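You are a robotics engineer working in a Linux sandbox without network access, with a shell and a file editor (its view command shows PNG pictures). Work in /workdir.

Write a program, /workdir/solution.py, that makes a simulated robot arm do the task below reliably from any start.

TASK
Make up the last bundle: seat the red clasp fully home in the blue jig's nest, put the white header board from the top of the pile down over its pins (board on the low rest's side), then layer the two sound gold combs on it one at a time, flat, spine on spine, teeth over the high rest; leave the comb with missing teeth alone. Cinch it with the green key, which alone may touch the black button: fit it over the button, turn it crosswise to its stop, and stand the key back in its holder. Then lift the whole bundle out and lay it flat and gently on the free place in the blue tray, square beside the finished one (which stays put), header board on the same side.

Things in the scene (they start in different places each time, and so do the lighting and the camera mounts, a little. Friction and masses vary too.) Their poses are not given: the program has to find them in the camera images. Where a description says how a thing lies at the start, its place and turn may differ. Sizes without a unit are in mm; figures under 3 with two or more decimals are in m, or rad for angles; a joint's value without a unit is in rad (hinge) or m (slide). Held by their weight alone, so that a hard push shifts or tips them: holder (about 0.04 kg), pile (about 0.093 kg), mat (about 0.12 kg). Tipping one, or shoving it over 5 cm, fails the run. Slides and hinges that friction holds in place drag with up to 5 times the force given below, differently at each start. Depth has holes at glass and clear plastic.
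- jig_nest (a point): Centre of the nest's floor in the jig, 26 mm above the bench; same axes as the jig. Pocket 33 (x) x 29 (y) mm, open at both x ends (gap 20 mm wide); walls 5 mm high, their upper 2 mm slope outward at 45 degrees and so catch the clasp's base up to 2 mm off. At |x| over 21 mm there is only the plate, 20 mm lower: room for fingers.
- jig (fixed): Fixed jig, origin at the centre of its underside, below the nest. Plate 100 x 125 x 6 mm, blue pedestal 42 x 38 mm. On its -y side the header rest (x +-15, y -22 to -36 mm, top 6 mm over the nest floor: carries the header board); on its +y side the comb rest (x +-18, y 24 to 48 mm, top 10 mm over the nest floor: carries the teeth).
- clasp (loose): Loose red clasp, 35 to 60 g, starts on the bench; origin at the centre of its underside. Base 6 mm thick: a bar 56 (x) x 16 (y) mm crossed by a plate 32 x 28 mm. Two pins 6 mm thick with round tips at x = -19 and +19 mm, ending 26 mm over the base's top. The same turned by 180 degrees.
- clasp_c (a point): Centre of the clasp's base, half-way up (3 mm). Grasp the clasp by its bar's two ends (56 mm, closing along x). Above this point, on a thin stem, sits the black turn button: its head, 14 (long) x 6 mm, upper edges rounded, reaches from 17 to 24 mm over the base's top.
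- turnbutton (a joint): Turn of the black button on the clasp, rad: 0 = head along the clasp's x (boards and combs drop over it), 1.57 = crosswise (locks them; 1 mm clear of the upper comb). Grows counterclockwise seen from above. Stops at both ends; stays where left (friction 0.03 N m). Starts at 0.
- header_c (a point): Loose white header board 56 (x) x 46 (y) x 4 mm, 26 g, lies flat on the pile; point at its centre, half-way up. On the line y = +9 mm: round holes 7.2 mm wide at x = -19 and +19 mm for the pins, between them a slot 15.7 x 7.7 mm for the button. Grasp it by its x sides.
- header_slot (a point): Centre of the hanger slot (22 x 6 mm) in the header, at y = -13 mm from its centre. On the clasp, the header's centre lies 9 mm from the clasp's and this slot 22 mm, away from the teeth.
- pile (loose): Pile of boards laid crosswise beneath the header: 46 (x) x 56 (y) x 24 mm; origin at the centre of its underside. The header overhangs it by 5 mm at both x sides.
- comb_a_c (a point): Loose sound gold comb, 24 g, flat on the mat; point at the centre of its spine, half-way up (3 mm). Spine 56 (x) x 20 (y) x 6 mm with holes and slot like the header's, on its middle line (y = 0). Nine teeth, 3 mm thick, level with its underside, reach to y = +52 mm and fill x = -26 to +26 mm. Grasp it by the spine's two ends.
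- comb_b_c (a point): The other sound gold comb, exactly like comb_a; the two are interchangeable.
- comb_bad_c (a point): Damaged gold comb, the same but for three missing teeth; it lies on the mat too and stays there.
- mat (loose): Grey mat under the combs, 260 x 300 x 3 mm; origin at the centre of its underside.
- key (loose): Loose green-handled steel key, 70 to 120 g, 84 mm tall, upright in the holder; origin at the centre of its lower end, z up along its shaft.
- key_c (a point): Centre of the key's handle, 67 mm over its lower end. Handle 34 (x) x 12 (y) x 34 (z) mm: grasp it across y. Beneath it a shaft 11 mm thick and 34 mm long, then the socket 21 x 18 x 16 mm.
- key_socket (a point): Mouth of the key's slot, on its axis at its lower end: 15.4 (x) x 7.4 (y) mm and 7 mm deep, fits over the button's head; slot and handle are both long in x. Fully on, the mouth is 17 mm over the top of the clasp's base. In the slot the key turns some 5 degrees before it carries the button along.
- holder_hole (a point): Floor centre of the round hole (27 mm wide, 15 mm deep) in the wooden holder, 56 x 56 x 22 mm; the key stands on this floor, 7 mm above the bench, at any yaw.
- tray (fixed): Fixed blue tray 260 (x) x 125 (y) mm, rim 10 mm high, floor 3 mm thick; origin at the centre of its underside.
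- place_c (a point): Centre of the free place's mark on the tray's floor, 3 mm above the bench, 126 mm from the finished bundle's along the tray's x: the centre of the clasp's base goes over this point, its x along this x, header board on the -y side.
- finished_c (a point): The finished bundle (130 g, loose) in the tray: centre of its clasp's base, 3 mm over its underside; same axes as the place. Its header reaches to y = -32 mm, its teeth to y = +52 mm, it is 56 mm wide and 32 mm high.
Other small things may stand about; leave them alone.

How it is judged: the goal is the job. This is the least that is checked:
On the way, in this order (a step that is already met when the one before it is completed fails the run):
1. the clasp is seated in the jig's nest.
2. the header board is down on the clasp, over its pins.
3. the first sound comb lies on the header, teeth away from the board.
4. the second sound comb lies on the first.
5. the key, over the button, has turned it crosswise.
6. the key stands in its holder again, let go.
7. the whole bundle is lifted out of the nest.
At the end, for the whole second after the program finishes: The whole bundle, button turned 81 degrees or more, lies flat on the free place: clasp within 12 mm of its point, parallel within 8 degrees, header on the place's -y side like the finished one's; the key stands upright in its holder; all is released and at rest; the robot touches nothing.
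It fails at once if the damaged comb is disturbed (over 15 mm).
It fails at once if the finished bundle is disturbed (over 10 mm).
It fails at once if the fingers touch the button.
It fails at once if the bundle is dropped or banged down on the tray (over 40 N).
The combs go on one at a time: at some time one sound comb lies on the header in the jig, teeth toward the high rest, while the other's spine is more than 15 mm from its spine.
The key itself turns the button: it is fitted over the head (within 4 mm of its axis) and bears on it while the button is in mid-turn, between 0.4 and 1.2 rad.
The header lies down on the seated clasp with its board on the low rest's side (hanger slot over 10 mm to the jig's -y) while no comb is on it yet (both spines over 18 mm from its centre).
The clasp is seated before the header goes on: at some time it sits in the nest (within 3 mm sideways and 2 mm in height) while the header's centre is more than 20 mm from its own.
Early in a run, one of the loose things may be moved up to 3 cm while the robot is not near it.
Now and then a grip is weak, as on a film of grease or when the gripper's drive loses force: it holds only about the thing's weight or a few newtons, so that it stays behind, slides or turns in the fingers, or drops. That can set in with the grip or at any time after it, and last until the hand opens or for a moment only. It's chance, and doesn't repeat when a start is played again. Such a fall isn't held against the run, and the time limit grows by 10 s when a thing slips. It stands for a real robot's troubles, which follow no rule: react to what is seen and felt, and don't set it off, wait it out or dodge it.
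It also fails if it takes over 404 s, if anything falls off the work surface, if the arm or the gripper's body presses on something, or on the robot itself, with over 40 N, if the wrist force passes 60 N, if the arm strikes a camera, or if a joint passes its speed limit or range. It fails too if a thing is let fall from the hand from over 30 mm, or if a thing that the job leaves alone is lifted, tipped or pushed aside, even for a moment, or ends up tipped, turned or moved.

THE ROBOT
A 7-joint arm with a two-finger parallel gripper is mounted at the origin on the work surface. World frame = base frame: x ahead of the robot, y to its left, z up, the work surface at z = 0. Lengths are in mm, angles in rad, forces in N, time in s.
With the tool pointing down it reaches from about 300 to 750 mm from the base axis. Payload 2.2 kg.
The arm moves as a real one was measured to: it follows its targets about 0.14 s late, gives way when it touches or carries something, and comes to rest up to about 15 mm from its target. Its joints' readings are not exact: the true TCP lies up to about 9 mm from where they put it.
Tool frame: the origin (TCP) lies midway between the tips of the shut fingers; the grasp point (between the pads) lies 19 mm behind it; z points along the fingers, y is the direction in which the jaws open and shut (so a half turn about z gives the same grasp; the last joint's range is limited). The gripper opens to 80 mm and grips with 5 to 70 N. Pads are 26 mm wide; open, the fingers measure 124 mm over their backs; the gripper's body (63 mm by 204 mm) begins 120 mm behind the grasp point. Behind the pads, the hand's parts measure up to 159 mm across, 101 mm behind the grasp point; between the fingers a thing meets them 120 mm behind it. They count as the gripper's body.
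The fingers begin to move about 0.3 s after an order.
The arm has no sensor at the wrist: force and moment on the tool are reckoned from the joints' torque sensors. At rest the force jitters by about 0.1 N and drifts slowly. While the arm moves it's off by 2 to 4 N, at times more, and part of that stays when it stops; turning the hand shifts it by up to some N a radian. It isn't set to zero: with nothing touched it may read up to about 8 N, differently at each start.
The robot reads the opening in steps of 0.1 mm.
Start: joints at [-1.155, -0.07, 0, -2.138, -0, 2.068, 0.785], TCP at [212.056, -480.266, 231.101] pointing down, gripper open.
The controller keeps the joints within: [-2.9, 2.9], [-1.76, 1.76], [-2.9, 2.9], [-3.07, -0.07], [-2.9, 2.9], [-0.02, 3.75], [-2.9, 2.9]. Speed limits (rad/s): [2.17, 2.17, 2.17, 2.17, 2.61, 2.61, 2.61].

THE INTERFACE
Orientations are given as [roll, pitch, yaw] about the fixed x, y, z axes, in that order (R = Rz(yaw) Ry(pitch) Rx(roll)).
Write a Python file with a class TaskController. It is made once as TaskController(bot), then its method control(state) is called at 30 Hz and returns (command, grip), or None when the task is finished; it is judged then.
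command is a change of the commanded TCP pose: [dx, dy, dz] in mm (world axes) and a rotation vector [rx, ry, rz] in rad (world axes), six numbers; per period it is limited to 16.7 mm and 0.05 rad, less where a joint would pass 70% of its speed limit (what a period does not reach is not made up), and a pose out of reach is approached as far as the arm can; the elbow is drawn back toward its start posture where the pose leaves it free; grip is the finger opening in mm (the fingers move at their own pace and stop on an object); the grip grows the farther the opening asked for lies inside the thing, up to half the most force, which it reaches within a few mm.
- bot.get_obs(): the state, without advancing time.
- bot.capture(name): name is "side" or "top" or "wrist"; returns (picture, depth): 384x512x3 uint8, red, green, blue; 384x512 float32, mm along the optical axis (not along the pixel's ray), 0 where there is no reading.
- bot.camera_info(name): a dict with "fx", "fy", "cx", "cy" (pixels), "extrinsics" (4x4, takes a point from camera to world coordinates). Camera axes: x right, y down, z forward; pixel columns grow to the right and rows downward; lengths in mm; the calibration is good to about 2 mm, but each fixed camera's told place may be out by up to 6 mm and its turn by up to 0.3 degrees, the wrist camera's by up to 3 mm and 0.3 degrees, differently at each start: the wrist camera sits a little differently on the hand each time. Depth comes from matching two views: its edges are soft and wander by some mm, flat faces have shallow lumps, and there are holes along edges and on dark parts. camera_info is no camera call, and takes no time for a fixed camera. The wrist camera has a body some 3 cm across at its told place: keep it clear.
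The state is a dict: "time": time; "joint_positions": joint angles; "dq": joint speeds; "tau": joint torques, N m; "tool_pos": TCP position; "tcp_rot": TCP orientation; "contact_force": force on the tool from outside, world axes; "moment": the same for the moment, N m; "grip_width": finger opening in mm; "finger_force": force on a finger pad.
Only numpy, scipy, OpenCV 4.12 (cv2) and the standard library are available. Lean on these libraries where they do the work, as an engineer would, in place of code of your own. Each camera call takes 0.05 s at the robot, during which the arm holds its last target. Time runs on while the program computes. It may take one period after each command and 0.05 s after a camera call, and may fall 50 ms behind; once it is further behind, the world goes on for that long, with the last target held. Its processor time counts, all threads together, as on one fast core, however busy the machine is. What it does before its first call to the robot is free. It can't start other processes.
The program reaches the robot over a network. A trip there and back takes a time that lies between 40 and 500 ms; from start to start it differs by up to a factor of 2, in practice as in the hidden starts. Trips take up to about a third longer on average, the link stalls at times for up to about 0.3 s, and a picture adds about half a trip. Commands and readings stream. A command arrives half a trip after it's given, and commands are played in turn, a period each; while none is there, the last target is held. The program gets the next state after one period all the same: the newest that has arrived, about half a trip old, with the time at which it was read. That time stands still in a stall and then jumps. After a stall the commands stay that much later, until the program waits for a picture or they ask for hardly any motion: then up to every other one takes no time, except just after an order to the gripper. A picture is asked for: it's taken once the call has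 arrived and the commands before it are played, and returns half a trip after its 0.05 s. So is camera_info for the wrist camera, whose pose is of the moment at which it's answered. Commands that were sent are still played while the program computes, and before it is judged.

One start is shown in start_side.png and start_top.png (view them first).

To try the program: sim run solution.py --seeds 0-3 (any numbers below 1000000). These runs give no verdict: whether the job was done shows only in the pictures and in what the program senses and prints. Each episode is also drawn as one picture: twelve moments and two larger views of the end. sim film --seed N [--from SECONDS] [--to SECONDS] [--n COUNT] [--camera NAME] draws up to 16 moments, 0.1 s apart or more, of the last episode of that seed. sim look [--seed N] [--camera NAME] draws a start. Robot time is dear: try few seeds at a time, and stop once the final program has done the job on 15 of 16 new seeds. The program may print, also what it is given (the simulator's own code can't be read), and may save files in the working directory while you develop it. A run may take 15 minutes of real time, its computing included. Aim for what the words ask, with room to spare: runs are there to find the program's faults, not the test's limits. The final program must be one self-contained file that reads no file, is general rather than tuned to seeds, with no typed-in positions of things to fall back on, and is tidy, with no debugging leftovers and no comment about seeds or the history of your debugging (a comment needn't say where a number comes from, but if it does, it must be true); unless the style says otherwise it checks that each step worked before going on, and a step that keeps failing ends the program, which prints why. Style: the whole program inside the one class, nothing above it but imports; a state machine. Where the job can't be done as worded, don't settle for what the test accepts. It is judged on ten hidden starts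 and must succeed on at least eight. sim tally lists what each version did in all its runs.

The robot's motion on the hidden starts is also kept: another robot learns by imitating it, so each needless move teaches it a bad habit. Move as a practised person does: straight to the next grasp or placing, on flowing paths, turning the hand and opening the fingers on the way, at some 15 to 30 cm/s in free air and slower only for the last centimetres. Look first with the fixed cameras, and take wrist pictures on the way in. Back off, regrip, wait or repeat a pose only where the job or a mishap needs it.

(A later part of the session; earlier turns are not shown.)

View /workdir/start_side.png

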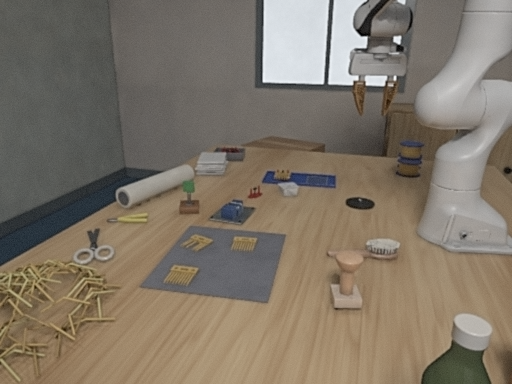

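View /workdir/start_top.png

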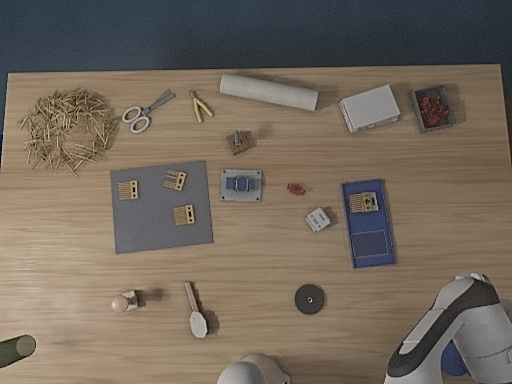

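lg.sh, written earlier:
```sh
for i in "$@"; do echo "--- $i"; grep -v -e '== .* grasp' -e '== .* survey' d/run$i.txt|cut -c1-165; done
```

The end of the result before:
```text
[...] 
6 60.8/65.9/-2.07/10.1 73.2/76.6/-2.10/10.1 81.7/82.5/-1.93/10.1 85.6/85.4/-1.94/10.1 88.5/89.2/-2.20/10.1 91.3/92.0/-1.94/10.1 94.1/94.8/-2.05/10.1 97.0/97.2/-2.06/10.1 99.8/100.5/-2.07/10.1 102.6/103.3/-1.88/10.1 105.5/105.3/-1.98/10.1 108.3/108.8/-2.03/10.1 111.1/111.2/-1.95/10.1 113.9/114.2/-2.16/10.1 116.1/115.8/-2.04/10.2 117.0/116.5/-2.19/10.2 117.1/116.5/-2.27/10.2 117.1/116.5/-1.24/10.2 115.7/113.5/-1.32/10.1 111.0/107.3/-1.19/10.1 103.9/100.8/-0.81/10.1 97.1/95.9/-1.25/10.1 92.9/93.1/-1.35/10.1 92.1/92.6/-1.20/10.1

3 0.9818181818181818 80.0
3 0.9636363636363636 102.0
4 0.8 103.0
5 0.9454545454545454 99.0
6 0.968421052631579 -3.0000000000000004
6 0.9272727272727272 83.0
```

```bash
cd /workdir; cp pics/a.png pics/b.png; bash lg.sh 6 | sed -n '/key approach/,$p' | head -48; bash lg.sh 4 | sed -n '/key approach/,$p' | grep -v 'key 0\.[0-6]'; python3 show.py 6 9,10,11,12,13,14 90
```

View /workdir/pics/b.png

View /workdir/pics/a.png

```text
44.5 == key approach w 47.9 f 35 firm [ 429.4 -107.4   44.6]
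47.1    fit 10 key 0.79 [679.  -58.   10.3  -0.    0.1  11.6] d [ 1.2  2.5  3.3 -0.   0.1  0.2] inhand [  2.8   4.3 107.2] dq 0.002
47.1    fit 10 key 0.82 [679.  -58.   10.3  -0.    0.1  11.5] d [ 1.3  2.4  3.3 -0.1  0.1  8. ] inhand [  2.8   4.3 107.2] dq 0.002
47.1    fit 10 key 0.79 [679.  -58.   10.3  -0.    0.1  11.6] d [ 1.2  2.5  3.3 -0.   0.1  4.1] inhand [  2.8   4.3 107.2] dq 0.002
47.1    fit 10 key 0.82 [679.  -58.   10.3  -0.    0.1  11.8] d [ 1.2  2.5  3.3 -0.   0.1 -3.6] inhand [  2.8   4.3 107.2] dq 0.002
47.1    fit 10 key 0.82 [679.  -58.   10.3  -0.    0.1  11.8] d [ 1.3  2.5  3.3 -0.   0.1 -7.6] inhand [  2.8   4.3 107.2] dq 0.002
49.3 == key carry w 36.0 f 0 closing [678.9 -57.2  61.5]
51.9    fit 11 plate 0.99 [ 428.5 -107.6    2.3   -0.1   -0.2   -4.4] d [-0.4 -0.2  0.5  0.   0.  -0.2] inhand [ -0.6  -0.3 122.7] dq 0.009
51.9    fit 11 key 0.59 [ 429.1 -108.5   74.1   -0.2    0.4   -4.3] d [ 0.2 -0.6  0.2 -0.1  0.3  0. ] inhand [ 0.2  0.6 50.9] dq 0.009
51.9    fit 11 key 0.59 [ 429.1 -108.5   74.1   -0.2    0.4   -4.3] d [ 0.2 -0.6  0.2 -0.1  0.3  0. ] inhand [ 0.2  0.6 50.9] dq 0.009
51.9    fit 11 key 0.68 [ 426.3 -107.4   74.4   -0.1    6.8   -4.3] d [ 4.6 -0.1  0.  -0.1 -1.2  0.1] inhand [-2.7 -0.3 50.6] dq 0.009
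51.9    fit 11 key 0.66 [ 440.4 -109.1   75.9   -0.1   -8.3   -4.2] d [ 4.5 -0.7  1.5 -0.1 -0.4  0.1] inhand [11.5  0.4 49.2] dq 0.009
51.9    fit 11 key 0.71 [ 412.8 -106.2   77.    -0.1   17.    -4.3] d [-1.2  0.6  0.9  0.  -0.1 -0. ] inhand [-16.3  -0.5  48. ] dq 0.009
51.9    fit 11 key 0.74 [ 452.4 -109.4   76.7   -0.2  -14.3   -4.2] d [ 8.6 -0.4  0.6  0.1  2.6  0.1] inhand [23.4 -0.2 48.4] dq 0.009
51.9    fit 11 key 0.62 [ 410.2 -105.9   79.1   -0.1   27.4   -4.2] d [ 5.2  0.2 -0.8 -0.  -0.6  0. ] inhand [-18.9  -0.6  46. ] dq 0.009
51.9    fit 11 key 0.82 [ 455.5 -109.7   81.7   -0.1  -24.6   -4.4] d [ 2.6 -0.   1.8  0.2  3.3 -0.1] inhand [26.6 -0.2 43.4] dq 0.009
51.9    fit 11 key 0.81 [ 389.  -107.9   91.6   -0.1   40.8   -4.3] d [-7.1 -2.4  5.7  0.1  0.8 -0. ] inhand [-39.8   3.   33.4] dq 0.009
51.9    fit 11 key 0.72 [ 458.6 -112.7   90.2   -0.2  -38.6   -4.2] d [-3.1 -2.4  4.4  0.   1.3  0. ] inhand [29.9  2.6 34.9] dq 0.009
51.9 == key insert w 10.1 f 35 firm [ 428.9 -107.9  125.1]
55.7    lower [ 0.4 -0.1 -0.6 -0.  -0.2 -0.1] [ 1.9  0.   2.1 -0.1 -0.6  0. ] over lowest 2.1 dF [ 2.4 -2.9  4.4] trim [-0.7  0.   0.1] lag 0.38
55.7 == key turn w 10.1 f 35 firm [ 424.  -107.   100.5]
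62.1 == key carry w 10.1 f 35 firm [ 429.6 -113.7   99.4]
64.7    fit 13 holder 0.85 [680.8 -57.2   4.1  -0.5  -0.3   6.9] d [ 1.8  0.8  0.8 -0.   0.1  6.9] inhand [45.   1.8 84.1] dq 0.048
64.7    fit 13 key 0.58 [678.1 -56.6  48.2  -0.3  -0.6  90.7] d [-0.5  0.5 -0.6  0.6 -0.   0. ] inhand [27.3 -0.9 43.8] dq 0.048
64.7    fit 13 key 0.58 [678.1 -56.6  48.2  -0.3  -0.6  90.7] d [-0.5  0.5 -0.6  0.6 -0.   0. ] inhand [27.3 -0.9 43.8] dq 0.048
64.7    fit 13 key 0.68 [678.3 -60.6  45.4  -0.2   9.2  90.7] d [-0.4  3.6 -3.  -1.3 -0.   0.1] inhand [24.8 -0.8 48. ] dq 0.048
64.7    fit 13 key 0.53 [678.2 -49.6  48.6  -0.3  -7.6  90.7] d [-0.3  0.5 -1.6 -0.4 -0.   0.1] inhand [33.5 -0.7 40.5] dq 0.048
64.7    fit 13 key 0.80 [678.3 -77.9  50.4  -0.2  19.8  90.6] d [-0.4 -5.8  1.3 -2.8  0.  -0. ] inhand [ 6.9 -0.9 50.5] dq 0.048
64.7    fit 13 key 0.56 [678.4 -49.9  54.6  -0.1 -16.5  90.6] d [-0.1 -7.4  1.8 -0.5  0.1 -0. ] inhand [30.7 -0.5 35.1] dq 0.048
64.7    fit 13 key 0.82 [678.2 -83.8  52.9  -0.2  28.9  90.6] d [-0.7 -2.3  1.1 -0.9  0.1 -0. ] inhand [ 0.6 -1.1 50.8] dq 0.048
64.7    fit 13 key 0.42 [678.8 -29.4  55.5  -0.2 -25.4  90.6] d [ 0.4  4.6 -2.1 -2.6  0.   0. ] inhand [49.   0.1 25.8] dq 0.048
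64.7    fit 13 key 0.45 [682.  -93.6  59.1  -0.3  41.   90.6] d [ 3.  -2.6  2.5 -1.  -0.   0. ] inhand [-10.9   2.5  49.1] dq 0.048
64.7    fit 13 key 0.52 [678.5 -25.7  61.8  -0.3 -40.4  90.7] d [ 0.3  0.3 -2.8  0.4 -0.   0. ] inhand [49.7 -0.1 18.5] dq 0.048
64.7 == key insert w 10.1 f 35 firm [679.  -63.3  99.3]
67.6    lower [-0.6 -0.8  0.1  0.1  0.1 -0.1] [ 0.3  0.4 15.  -0.3 -0.1  0. ] over lowest 16.1 dF [-0.8  1.8  8.5] trim [-0.1  0.3 -0. ] lag 0.38
67.6 == key carry w 10.1 f 35 firm [681.5 -61.   74.3]
69.2    fit 14 holder 0.94 [679.2 -58.9   3.3  -0.7  -0.1  12. ] d [-1.7 -1.7 -0.8 -0.   0.1  5. ] inhand [-5.1 -1.9 97. ] dq 0.008
69.2    fit 14 key 0.80 [680.  -56.4  49.5   0.1   0.   90.6] d [-0.7  0.3 -0.3  0.2  0.1  0. ] inhand [ 0.8 -1.1 51.1] dq 0.008
69.2 == key insert w 10.1 f 35 firm [681.3 -61.  100.4]
71.5    lower [-1.1 -0.1  8.2 -0.1  0.  -0. ] [-0.1  0.4  4.1 -0.  -0.  -0. ] over lowest 4.1 dF [-0.5  1.3  2.1] trim [ 0.2 -0.1 -0. ] lag 0.38
71.5 == key release w 10.1 f 35 firm [679.4 -62.9  61.9]
71.9 == bundle approach w 10.1 f 35 firm [679.4 -62.9  62. ]
74.5    fit 15 bundle 0.97 [ 428.1 -107.8   28.6   -0.    -0.    -6.8] d [ 0.9  0.6  0.3 -0.   0.   0. ] inhand [ 0.  -0.6 57.4] dq 0.003
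74.5 == key approach w 70.0 f 0 firm [ 428.7 -107.9   86. ]
76.9    fit 16 key 0.90 [678.9 -58.9  10.3   0.1   0.1  91.2] d [-0.2 -0.2 -0.3 -0.1  0.1 -2.5] inhand [ -0.9   0.8 125.5] dq 0.001
79.0 == key carry w 26.8 f 0 closing [678.6 -58.8  62.1]
81.9    fit 17 plate 0.98 [ 428.5 -107.4    2.    -0.2   -0.2   -4.4] d [-0.1 -0.1 -0.3  0.   0.  -0. ] inhand [ -0.1  -0.7 124.4] dq 0.004
81.9    fit 17 key 0.76 [ 429.1 -107.3   75.     0.1    1.3   -7.5] d [ 0.5  0.7  0.3  0.2  1.3 -0.1] inhand [ 0.5 -0.8 51.5] dq 0.004
46.9 == key approach w 52.7 f 35 firm [476.8  32.1  44.9]
49.9    fit 9 key 0.89 [663.7 122.4   9.8  -0.   -0.1 158.7] d [1.  0.  2.8 0.  0.  0.2] inhand [  2.8   0.5 107.3] dq 0.002
51.9 == key carry w 30.5 f 0 closing [663.5 122.7  61.3]
52.3 == key put_back w 11.2 f 15 firm [663.5 122.7  61.3]
52.9 == key recover w 2.2 f 0 weak [662.2 121.5 106.1]
53.1 == key approach w 1.0 f 0 weak [659.  120.3 118.9]
54.4    fit 10 key 0.94 [664.3 122.5   9.9  -0.2  -0.1 158. ] d [ 0.4  0.1 -0.4  0.2 -0.  -0.4] inhand [  0.5   0.5 125.6] dq 0.004
56.3 == key carry w 36.0 f 0 closing [664.1 122.3  61.5]
58.9    fit 11 plate 0.99 [476.9  33.1   2.    0.   -0.3 -14.4] d [ 0.1 -1.3  0.2  0.   0.  -0.1] inhand [ -0.1   0.3 123.4] dq 0.003
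58.9    fit 11 key 0.94 [477.5  34.   74.2  -0.2   0.1 165.6] d [ 0.3  0.5  0.4  0.  -0.1 -0. ] inhand [ 0.3 -0.6 51.2] dq 0.003
58.9 == key insert w 10.1 f 35 firm [477.   33.6 125.4]
61.3    lower [-0.6 -0.2 -0.2 -0.  -0.1  0. ] [ 1.1  0.2  3.5 -0.  -0.3 -0. ] over lowest 3.5 dF [-1.2 -0.2  1.6] trim [0.3 0.8 0.6] lag 0.39
61.3 == key turn w 10.1 f 35 firm [477.4  33.2 102.1]
67.6 == key carry w 10.1 f 35 firm [476.6  33.3 103.2]
70.1    fit 13 holder 0.84 [664.1 121.3   2.8  -0.4  -0.4  -1.8] d [ 0.3 -1.1 -0.   0.  -0.  -1.8] inhand [-2.2  1.5 96.3] dq 0.003
70.1    fit 13 key 0.81 [661.8 123.5  47.9  -0.3   0.3 -98.8] d [-0.5  0.3  0.   0.2 -0.1  0. ] inhand [-0.3 -1.1 51.1] dq 0.003
70.1 == key insert w 10.1 f 35 firm [663.  123.6  99. ]
72.5    lower [-0.1  1.  14.7 -0.  -0.  -0.1] [ 0.6  0.7  4.2 -0.  -0.2 -0.1] over lowest 4.2 dF [-2.2 -1.6  4. ] trim [0.5 0.8 0.1] lag 0.38
72.5 == key release w 10.1 f 35 firm [665.  122.4  61.6]
73.0 == bundle approach w 10.1 f 35 firm [665.  122.4  61.5]
75.6    fit 14 bundle 0.00 [ 536.7   64.7   30.6   -0.    -0.  -104.1] d [-5.8  3.3  2.7 -0.   0.  -3.7] inhand [45.3 49.7 55.1] dq 0.003
75.6    fit 14 bundle 0.00 [ 536.5   64.1   30.7   -0.    -0.  -104.1] d [-6.   2.6  2.8 -0.   0.   4.4] inhand [44.6 49.7 55. ] dq 0.003
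75.6    fit 14 bundle 0.00 [ 536.    64.2   32.9   -0.    -0.  -104.1] d [-6.5  2.7  5.  -0.   0.   0.3] inhand [44.6 49.3 52.8] dq 0.003
75.6    fit 14 bundle 0.00 [ 535.8   60.1   29.5   -0.    -0.  -104.2] d [-6.7 -1.4  1.5  0.   0.  -7.7] inhand [40.5 50.  56.3] dq 0.003
75.6    fit 14 bundle 0.00 [535.   64.9  32.6   0.   -0.  -97.1] d [-7.5  3.4  4.7 -0.  -0.  -4.7] inhand [45.  48.1 53.1] dq 0.003
75.6 == bundle search w 70.0 f 0 firm [477.1  33.3  85.6]
77.5    fit 15 bundle 0.00 [ 317.3  -15.3   -9.4    0.     0.  -163.2] d [-9.1  2.3 -0.1  0.   0.   0. ] inhand [ -87.1 -142.2  179.8] dq 0.005
77.5    fit 15 bundle 0.00 [ 321.8  -19.6   -9.4    0.     0.  -171.2] d [-4.6 -2.   0.   0.   0.   0. ] inhand [ -90.1 -136.8  179.7] dq 0.005
77.5    fit 15 bundle 0.00 [ 318.6  -20.7   -9.     0.     0.  -167.2] d [-7.8 -3.1  0.4  0.   0.   0. ] inhand [ -92.  -139.6  179.3] dq 0.005
77.5    fit 15 bundle 0.00 [ 317.4  -15.3   -9.3    0.     0.  -159.2] d [-9.   2.3  0.1  0.   0.   0. ] inhand [ -87.1 -142.2  179.6] dq 0.005
77.5    fit 15 bundle 0.00 [ 324.4  -26.4   -9.1    0.     0.  -155.2] d [-2.  -8.8  0.3  0.   0.   0. ] inhand [ -96.1 -132.5  179.4] dq 0.005
77.5    fit 15 bundle 0.00 [ 320.2  -24.3   -9.2    0.     0.  -163.2] d [ 2.9 -9.   0.3  0.   0.   0. ] inhand [ -95.2 -137.2  179.5] dq 0.005
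77.5    fit 15 bundle 0.04 [428.3  82.4 -21.1   0.    0.   76.1] d [ 3.  -2.6 -0.4 -0.   0.   3.3] inhand [ 35.1 -59.  191.2] dq 0.005
77.5    fit 15 bundle 0.09 [430.1  80.6 -20.9  -0.    0.   69. ] d [ 4.9 -4.4 -0.2 -0.  -0.   4.2] inhand [ 33.8 -56.8 191. ] dq 0.005
77.5    fit 15 bundle 0.04 [428.3  82.3 -21.    0.    0.   76.1] d [ 3.  -2.7 -0.4 -0.   0.   7.3] inhand [ 35.  -59.  191.2] dq 0.005
77.5    fit 15 bundle 0.04 [428.3  82.4 -21.    0.    0.   76.1] d [ 3.  -2.6 -0.4 -0.   0.  -0.7] inhand [ 35.1 -59.  191.2] dq 0.005
77.5    fit 15 bundle 0.01 [429.2  86.4 -21.4   0.    0.   76.3] d [ 4.   1.4 -0.8 -0.   0.  -4.4] inhand [ 39.3 -59.1 191.6] dq 0.005
77.5    fit 15 bundle 0.02 [427.   80.3 -21.1   1.9   1.2  76. ] d [-3.1 -0.3 -0.2 -0.5  2.2  7. ] inhand [ 32.8 -59.7 191.2] dq 0.005
77.5    fit 15 bundle 0.03 [427.8  80.3 -21.    0.    0.   76.1] d [ 0.2 -6.1 -0.1 -0.   0.   7.3] inhand [ 33.  -59.  191.2] dq 0.005
77.5    fit 15 bundle 0.04 [427.5  80.7 -21.    0.    0.   74.7] d [ 0.  -5.8 -0.1 -0.   0.  13.9] inhand [ 33.3 -59.3 191.1] dq 0.005
77.5    fit 15 bundle 0.04 [428.4  82.5 -21.    0.    0.   75.9] d [ 0.8 -4.  -0.1 -0.   0.  11.1] inhand [ 35.2 -58.9 191.1] dq 0.005
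77.5    fit 15 bundle 0.03 [427.7  80.4 -21.    0.    0.   76. ] d [ 0.2 -6.1 -0.1 -0.   0.   3.2] inhand [ 33.  -59.  191.1] dq 0.005
77.5    fit 15 bundle 0.03 [427.8  80.4 -21.    0.    0.   76. ] d [ 0.2 -6.1 -0.1 -0.   0.  -0.8] inhand [ 33.1 -59.  191.2] dq 0.005
77.5    fit 15 bundle 0.02 [426.9  80.4 -21.1   2.4   1.   76. ] d [-0.7 -0.2 -0.1 -0.3  2.6  1.3] inhand [ 32.9 -59.9 191.3] dq 0.005
77.5    fit 15 bundle 0.17 [ 452.6 -106.6  -19.7   -0.    -0.    26.7] d [  4.1   7.9  -0.6  -0.   -0.  -13.1] inhand [-141.9   11.5  189.9] dq 0.005
77.5    fit 15 bundle 0.15 [ 453.  -106.4  -19.5   -0.    -0.    26.8] d [ 4.5  8.1 -0.4 -0.  -0.  -5. ] inhand [-141.6   11.9  189.8] dq 0.005
77.5    fit 15 bundle 0.18 [ 452.  -106.9  -19.6   -0.     0.    26.6] d [ 3.6  7.7 -0.5 -0.   0.  -9.2] inhand [-142.3   11.1  189.9] dq 0.005
77.5    fit 15 bundle 0.10 [ 458.1 -103.9  -19.5   -0.     0.    26.4] d [  9.6  10.7  -0.4  -0.    0.  -17.3] inhand [-137.9   16.2  189.8] dq 0.005
77.5    fit 15 bundle 0.00 [ 453.6 -107.5  -19.1   -0.     0.    32.5] d [  5.2   7.1   0.   -0.   -0.  -15.3] inhand [-142.5   12.7  189.3] dq 0.005
77.5    fit 15 bundle 0.18 [ 453.6 -106.1  -19.4   -0.6    0.1   26.3] d [ 1.6  0.7  0.2 -0.6 -0.1 -0.3] inhand [-141.2   12.4  189.7] dq 0.005
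77.5    fit 15 bundle 0.87 [476.2  30.8  27.9  -0.   -0.  -12.6] d [ 0.3  1.7  0.8 -0.  -0.  -0.4] inhand [ -3.    0.3 142.2] dq 0.005
77.5    fit 15 bundle 0.19 [492.8 103.2 -20.9  -0.    0.  -14.1] d [ 8.5 -5.5  0.2 -0.   0.   0.1] inhand [ 71.3  -1.7 190.9] dq 0.005
77.5    fit 15 bundle 0.19 [491.6 104.7 -21.2  -0.    0.  -17.6] d [ 7.3 -3.9 -0.1 -0.   0.   4.6] inhand [ 72.5  -3.2 191.2] dq 0.005
77.5    fit 15 bundle 0.17 [492.  104.6 -21.2  -0.   -0.  -17.3] d [ 7.8 -4.1 -0.1 -0.  -0.   0.9] inhand [ 72.4  -2.8 191.2] dq 0.005
77.5    fit 15 bundle 0.19 [494.3 104.9 -20.9  -0.   -0.  -14.3] d [10.1 -3.8  0.1 -0.  -0.  -4.1] inhand [ 73.3  -0.6 191. ] dq 0.005
77.5    fit 15 bundle 0.07 [478.3 108.  -21.1  -0.    0.  -11.1] d [-6.  -0.7 -0.  -0.   0.  -4.9] inhand [ 72.3 -17.  191.2] dq 0.005
77.5    fit 15 bundle 0.17 [498.5 102.9 -21.   -2.2  -1.6 -14.2] d [ 5.7 -0.2 -0.2 -2.5 -1.  -0.2] inhand [ 72.5   3.9 191.1] dq 0.005
77.5    fit 15 bundle 0.01 [ 524.9  -20.3  -19.8   -0.    -0.  -104.8] d [-6.6 -7.9 -0.2 -0.   0.   9.1] inhand [-40.3  60.1 189.9] dq 0.005
77.5    fit 15 bundle 0.09 [ 521.9  -14.   -19.6   -0.    -0.  -122.5] d [-9.6 -1.6  0.  -0.   0.  -0.5] inhand [-34.9  55.7 189.7] dq 0.005
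77.5    fit 15 bundle 0.04 [ 524.4  -15.4  -19.8   -0.    -0.  -111.2] d [-7.1 -3.  -0.2 -0.   0.   6.7] inhand [-35.7  58.4 189.9] dq 0.005
77.5    fit 15 bundle 0.01 [ 524.9  -20.   -19.4   -0.    -0.  -104.5] d [-6.6 -7.6  0.2 -0.   0.   5.4] inhand [-40.   60.1 189.5] dq 0.005
77.5    fit 15 bundle 0.01 [ 525.   -20.   -19.7   -0.    -0.  -104.6] d [-6.5 -7.6 -0.1 -0.   0.   1.3] inhand [-40.   60.1 189.8] dq 0.005
77.5    fit 15 bundle 0.12 [ 513.1  -11.6  -16.4  -25.1   -7.7 -119. ] d [-8.8  2.4  3.2  6.3 25.2  1.7] inhand [-34.8  46.5 186.5] dq 0.005
77.5    fit 15 bundle 0.02 [ 543.4   50.9  -20.3    0.     0.  -104.9] d [-4.2 -3.3 -0.1 -0.  -0.  -6.4] inhand [ 33.3  60.3 190.3] dq 0.005
77.5    fit 15 bundle 0.02 [ 543.3   50.9  -20.3    0.    -0.  -104.5] d [-4.3 -3.3 -0.1 -0.  -0.   2. ] inhand [ 33.3  60.2 190.3] dq 0.005
77.5    fit 15 bundle 0.02 [ 543.3   50.9  -20.4    0.    -0.  -104.8] d [-4.2 -3.4 -0.2 -0.  -0.  -2.3] inhand [ 33.2  60.3 190.4] dq 0.005
77.5    fit 15 bundle 0.02 [ 543.9   53.   -20.4    0.    -0.  -104.6] d [ -3.7  -1.2  -0.2  -0.   -0.  -10.1] inhand [ 35.4  60.3 190.4] dq 0.005
77.5    fit 15 bundle 0.00 [ 544.2   53.8  -20.6    0.    -0.  -104.7] d [ -3.4  -0.4  -0.4  -0.   -0.  -14.2] inhand [ 36.3  60.4 190.6] dq 0.005
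77.5    fit 15 bundle 0.02 [ 544.5   50.6  -20.3    3.1   -0.2 -104.7] d [ 1.1 -0.3  0.  -0.9 -2.9  0.2] inhand [ 33.2  61.4 190.3] dq 0.005
77.5    fit 15 bundle 0.26 [526.2  95.9 -20.5  -0.   -0.  -17.4] d [ 6.2 -3.1  0.1 -0.  -0.   0.8] inhand [ 72.5  32.5 190.5] dq 0.005
77.5    fit 15 bundle 0.20 [528.   95.1 -20.6   0.   -0.  -18.4] d [ 8.  -3.9 -0.1 -0.  -0.   7.8] inhand [ 72.2  34.4 190.6] dq 0.005
77.5    fit 15 bundle 0.27 [526.5  95.6 -20.5  -0.   -0.  -18.1] d [ 6.5 -3.4  0.1 -0.  -0.   4.1] inhand [ 72.4  32.8 190.5] dq 0.005
77.5    fit 15 bundle 0.24 [523.7  95.3 -20.6  -0.   -0.  -14.5] d [ 3.7 -3.7 -0.  -0.  -0.  -0.2] inhand [ 71.3  30.2 190.6] dq 0.005
77.5    fit 15 bundle 0.33 [527.1  96.6 -20.6   0.   -0.  -14.2] d [ 7.1 -2.4 -0.1 -0.  -0.  -4. ] inhand [ 73.4  33.2 190.7] dq 0.005
77.5    fit 15 bundle 0.28 [536.4  92.7 -20.5  -4.   -2.2 -14.1] d [ 9.4 -3.9  0.1 -4.4 -1.2  0.1] inhand [ 72.   43.2 190.5] dq 0.005
77.5 == bundle approach w 80.0 f 0 firm [476.9  33.8 170.1]
82.5    fit 16 bundle 0.69 [476.1  31.9  28.1  -0.   -0.  -12.7] d [-0.2  1.1 -0.  -0.  -0.  -0.5] inhand [ 1.9 -0.6 72.5] dq 0.002
82.5    fit 16 bundle 0.45 [475.3  28.   27.9   0.   -0.  -21.3] d [-1.  -2.8 -0.2  0.  -0.  -1. ] inhand [-2.1 -0.5 72.7] dq 0.002
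82.5    fit 16 bundle 0.73 [475.1  27.5  28.2   0.    0.  -12.6] d [-1.1 -3.3  0.1  0.   0.   3.7] inhand [-2.6 -0.5 72.4] dq 0.002
82.5    fit 16 bundle 0.80 [476.1  31.9  28.1  -0.   -0.  -12.7] d [-0.2  1.1 -0.  -0.  -0.  -4.5] inhand [ 1.9 -0.6 72.5] dq 0.002
82.5    fit 16 bundle 0.54 [475.4  28.2  28.    0.    0.   -3.8] d [-0.8 -2.6 -0.1  0.   0.   0.4] inhand [-1.9 -0.4 72.6] dq 0.002
84.8 == bundle carry w 68.9 f 0 closing [475.9  32.   30. ]
88.5    fit 17 mark 0.90 [ 488.8 -434.4    6.1   -0.8    0.1   -0.8] d [-4.8  5.4  3.1 -0.  -0.  -0.8] inhand [ 8.9 -5.2 47.7] dq 0.009
88.5    fit 17 bundle 0.91 [ 493.9 -442.5   52.    -0.    -0.1    0.2] d [-0.1  1.   0.2 -0.1 -0.1  0. ] inhand [ 0.9 -0.1  1.8] dq 0.009
88.5 == bundle insert w 53.0 f 35 firm [ 494.  -443.4   53.8]
90.6    lower [-1.   0.6  9.6 -0.   0.  -0. ] [ 0.8 -0.8  3.6 -0.1 -0.1 -0. ] over lowest 3.6 dF [-1.3  0.9  0.6] trim [-0.5 -1.6 -0.4] lag 0.38
90.6 == bundle release w 53.0 f 35 firm [ 489.6 -442.     8.1]
92.6    fit 18 bundle 0.87 [ 488.9 -441.6    6.2   -0.     0.    -0.8] d [ 0.2 -0.1  0.1 -0.   0.   1.2] inhand [-1.1  0.3 73.7] dq 0.006
92.6 == bundle done w 70.0 f 0 firm [ 488.7 -440.6   79.9]
mount [  76.1   -7.9 -188. ]
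```

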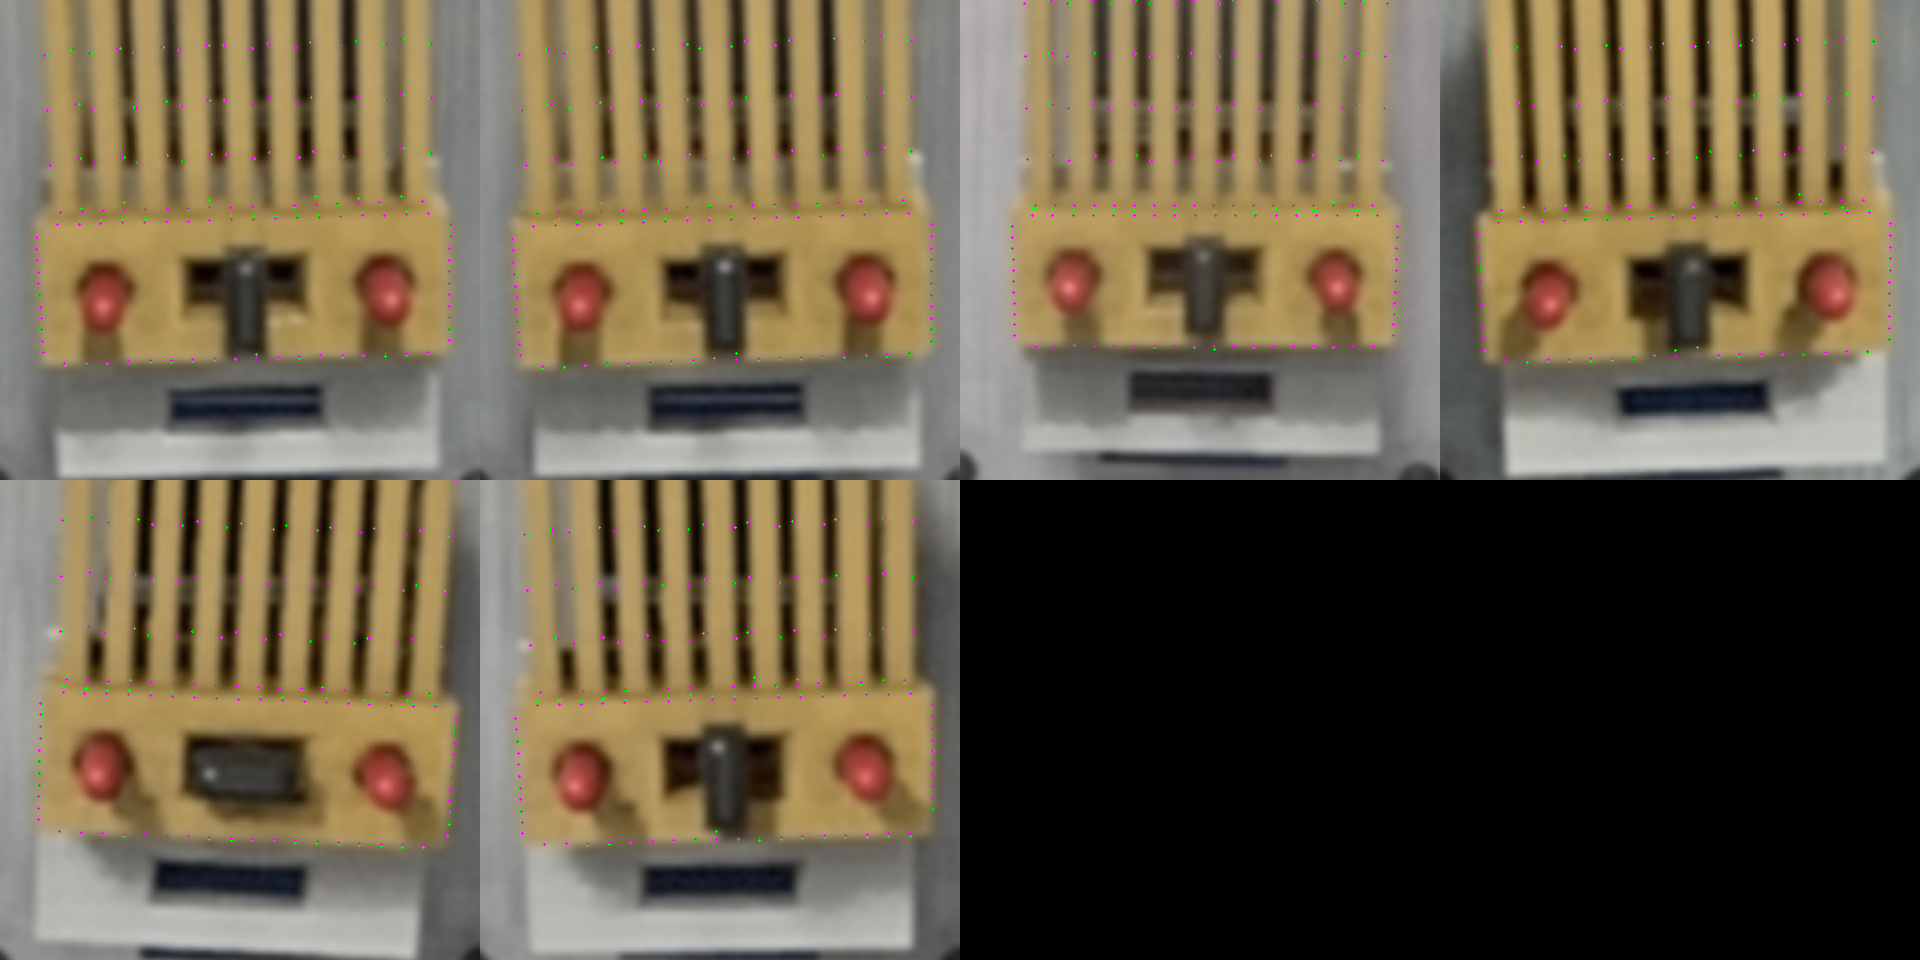

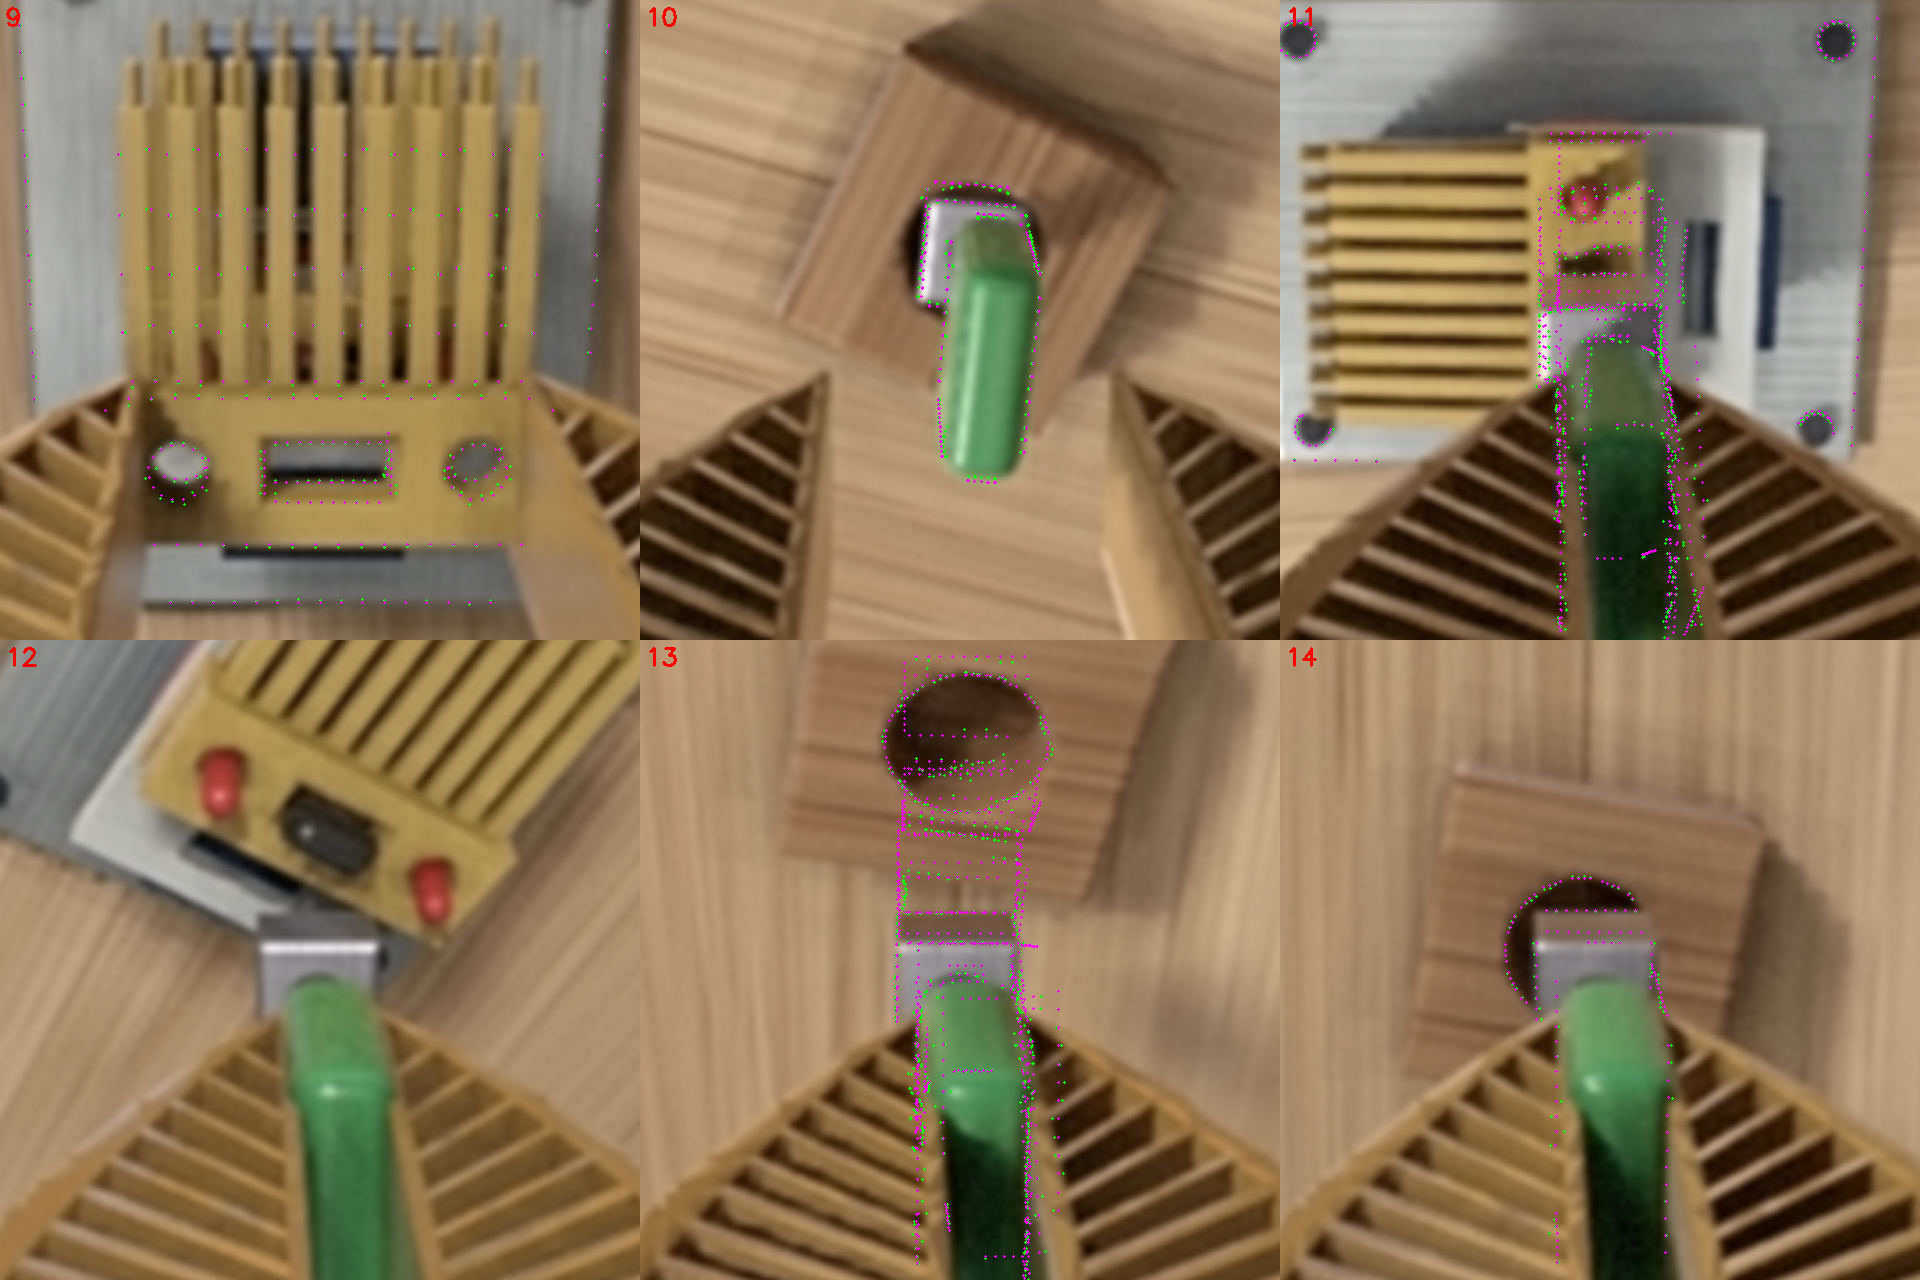

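```bash
cd /workdir; python3 - <<'E'
from ed import *
rep('''        return max(np.radians(np.arange(-10, 105)), key=contrast)
''','''        def sharpness(angle):
            patch = np.mgrid[-5.5:5.6:0.5, -5:5.1:0.25, 27:28].transpose(3, 1, 2, 0)[0]
            pixels = self.project(view, self.apply(bundle @ self.pose([0, 0, 0], angle), patch))[0]
            light = np.sqrt(abs(self.sample(view.rgb, pixels, cv2.INTER_CUBIC).mean(2)))
            return np.sum(np.diff(light, axis=1).mean(0) ** 2)

        rough = max(np.radians(np.arange(0, 91, 10)), key=contrast)
        return max(rough + np.radians(np.arange(-22, 23)), key=sharpness)
''')
rep('''"""The button's angle: that at which its outline best parts the colourless head from the gold around it."""''','''"""The button's angle: roughly from the colourless head on the gold, then from the run of its long edges."""''')
rep('''(board, 6, 10, white, None),
''','''(board, 6, 10, white, None), (box(-25, 25, 10, 47), 12, 13, (80, 68, 45), None),
''')
rep('''            rough, _ = self.match(view, step.part, self.at_depth''','''            rough, _ = self.match(view, step.part, self.at_depth''')
rep('''    def locate(self, view, near, reach):
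        """Pose of the step's part within reach of a point, at whatever height it lies, and how well it fits."""
        step = self.step
        yaws = np.arange(0, step.period, 0.2)
        rough, _ = self.match(view, step.part, near, reach, yaws)
''','''    def locate(self, view, expected, reach):
        """Pose of the step's part within reach of where it is expected, at whatever height, and how well it fits."""
        step = self.step
        best = self.fit(view, step.part, self.pose(expected[:3, 3], self.yaw_of(expected)), slack=14)
        if best[1] > 0.85:
            return best
        yaws = np.arange(0, step.period, 0.2)
        rough, _ = self.match(view, step.part, expected[:3, 3], reach, yaws)
''')
rep('''        best = self.fit(view, step.part, rough)
        if best[1] < 0.8:
            fits = [self.fit(view, step.part, rough @ self.pose([0, 0, 0], skew)) for skew in (-0.14, -0.07, 0.07, 0.14)]
            best = max(best, *fits, key=lambda fit: fit[1])
''','''        for skew in (0, -0.07, 0.07, -0.14, 0.14):
            best = max(best, self.fit(view, step.part, rough @ self.pose([0, 0, 0], skew)), key=lambda fit: fit[1])
            if best[1] > 0.8:
                break
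''')
rep("self.locate(view, self.known[step.name][:3, 3], 40","self.locate(view, self.known[step.name], 40")
rep("self.locate(view, self.known[step.name][:3, 3], 15","self.locate(view, self.known[step.name], 15")
rep("self.locate(view, spot, 55)","self.locate(view, self.pose(spot), 55)")
method('state_turn','''
    def state_turn(self):
        """Turn the key about its own axis until the button is on its stop, then ease off."""
        start = self.aim + (self.now["tool_pos"][2] - 0.5 - self.aim[2]) * self.UP
        if self.grip_feel == "weak":
            yield from self.glide(start, 0.2)
            yield from self.regrip()
        key = self.hand_pose(start) @ self.held
        turned = self.wrap(self.yaw_of(key) - self.yaw_of(self.known["jig"]) - 1, np.pi) + 1
        swing, back = (self.KEY_TURN - turned) * self.YAW, (self.KEY_EASED - self.KEY_TURN) * self.YAW
        span = self.duration(swing) + 0.2
        path = self.blend([(start - self.aim, 0, 0.4), (swing, 0, span), (back, span, 0.7)])
        for aim in path:
            aim[:2] = self.apply(self.pose(key[:3, 3], aim[3] - start[3]), start[:3] - key[:3, 3])[:2]
        yield from self.follow(path)
        if self.grip_feel == "weak":
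            return self.setback("the grip gave way in the turn", "turn")
        return self.next_step("carry")
''')
rep("    UP = np.array([0, 0, 1.0, 0, 0])","    UP, YAW = np.eye(5)[2:4]                        # an aim is [x, y, z, yaw, pitch]")
rep("np.array([0, 0, 0, 1, 0])","self.YAW")
rep("    PLACE_PITCH = 126\n","""    PLACE_PITCH = 126                               # from the free place to the finished bundle
    # Play in the slot and give in the pads put the button's stop at some 110 degrees of the hand's turn.
    KEY_TURN, KEY_EASED = np.radians([118, 98])
""")
rep("y - self.button + 1.85","y - self.button + self.KEY_TURN")
E
python3 bt.py 0 1 2 3 4 5 6; python3 - <<'E'
from vt2 import *
for n in range(7):
    D=load(n);seen=set()
    for f in D['F']:
        if f[1]=='key' and f[6]=='carry' and f[0] not in seen and len(seen)<2:
            seen.add(f[0]);v=C.make_view(*D['V'][f[0]])
            P=[(-12,0,84),(-6,0,84),(0,0,84),(6,0,84),(12,0,84),(17,0,76),(17,0,68),(17,0,60),(9,-5,16),(9,5,16),(9,0,16),(10.5,0,10)]
            px,d=C.project(v,C.apply(f[3],P));print(n,round(f[4],2),C.sample(v.depth,px,0)-d)
E
```

```text
0 0.9789473684210527 88.0
1 0.9272727272727272 48.0
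2 0.8 86.0
3 0.9818181818181818 90.0
3 0.9636363636363636 90.0
4 0.8 92.0
5 0.9454545454545454 88.0
6 0.968421052631579 -1.0
6 0.9272727272727272 91.0
0 0.77 [   0.64   -0.88    0.36 -168.34   -1.     -9.26 -186.6   -26.2   -54.6   -69.62  -66.34  -71.46]
0 0.8 [  0.68  -0.1    0.11   0.01  -3.34 -20.03 -22.92 -26.46 -53.53 -67.62 -65.65 -70.07]
1 0.71 [ -0.22  -1.56   0.19  -0.02  -0.78  -9.8  -18.03 -24.73 -65.37 -68.38 -68.43 -71.46]
1 0.87 [   0.05 -165.35   -0.4    -0.87 -169.69   -9.51  -17.83  -26.21  -62.86  -67.66  -68.34  -73.35]
2 0.87 [  -0.48 -165.97    1.51    0.22   -0.48   -9.25  -16.92  -26.72  -48.41  -68.56  -68.26  -74.11]
2 0.81 [ -1.04  -0.23  -0.66   0.15  -1.21  -8.59 -16.28 -26.58 -59.83 -70.71 -69.8  -76.94]
3 0.76 [  -1.13 -165.      0.15 -168.11 -169.67   -9.43  -17.58  -25.23  -50.92  -69.62  -68.26  -73.95]
3 0.84 [ -0.69  -0.21  -0.24  -0.18  -0.01  -9.06 -18.54 -26.18 -58.74 -69.3  -68.31 -74.26]
4 0.94 [  0.37  -0.26   0.01  -0.04  -0.02  -9.92 -18.01 -25.95 -53.13 -69.78 -67.27 -72.67]
4 0.81 [ -1.26   0.06   0.51   0.14   0.13  -8.85 -17.71 -27.28 -55.52 -69.54 -68.54 -73.78]
5 0.77 [ -0.88  -0.34   0.16   1.13   0.44  -8.59 -16.8  -25.34 -63.31 -69.67 -69.41 -76.02]
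5 0.89 [  -0.41   -0.55 -168.24   -0.78    0.04   -9.25  -30.06  -30.7   -61.09  -68.06  -67.96  -72.  ]
6 0.59 [   0.67    0.52 -164.96 -163.44    0.71   -0.12    0.28   -0.33   -0.21   -0.92    0.43    0.44]
6 0.58 [124.61  -3.07  -0.38   1.65   3.98  -0.04  -6.8   -1.17  46.95  49.19  48.99  41.98]
```

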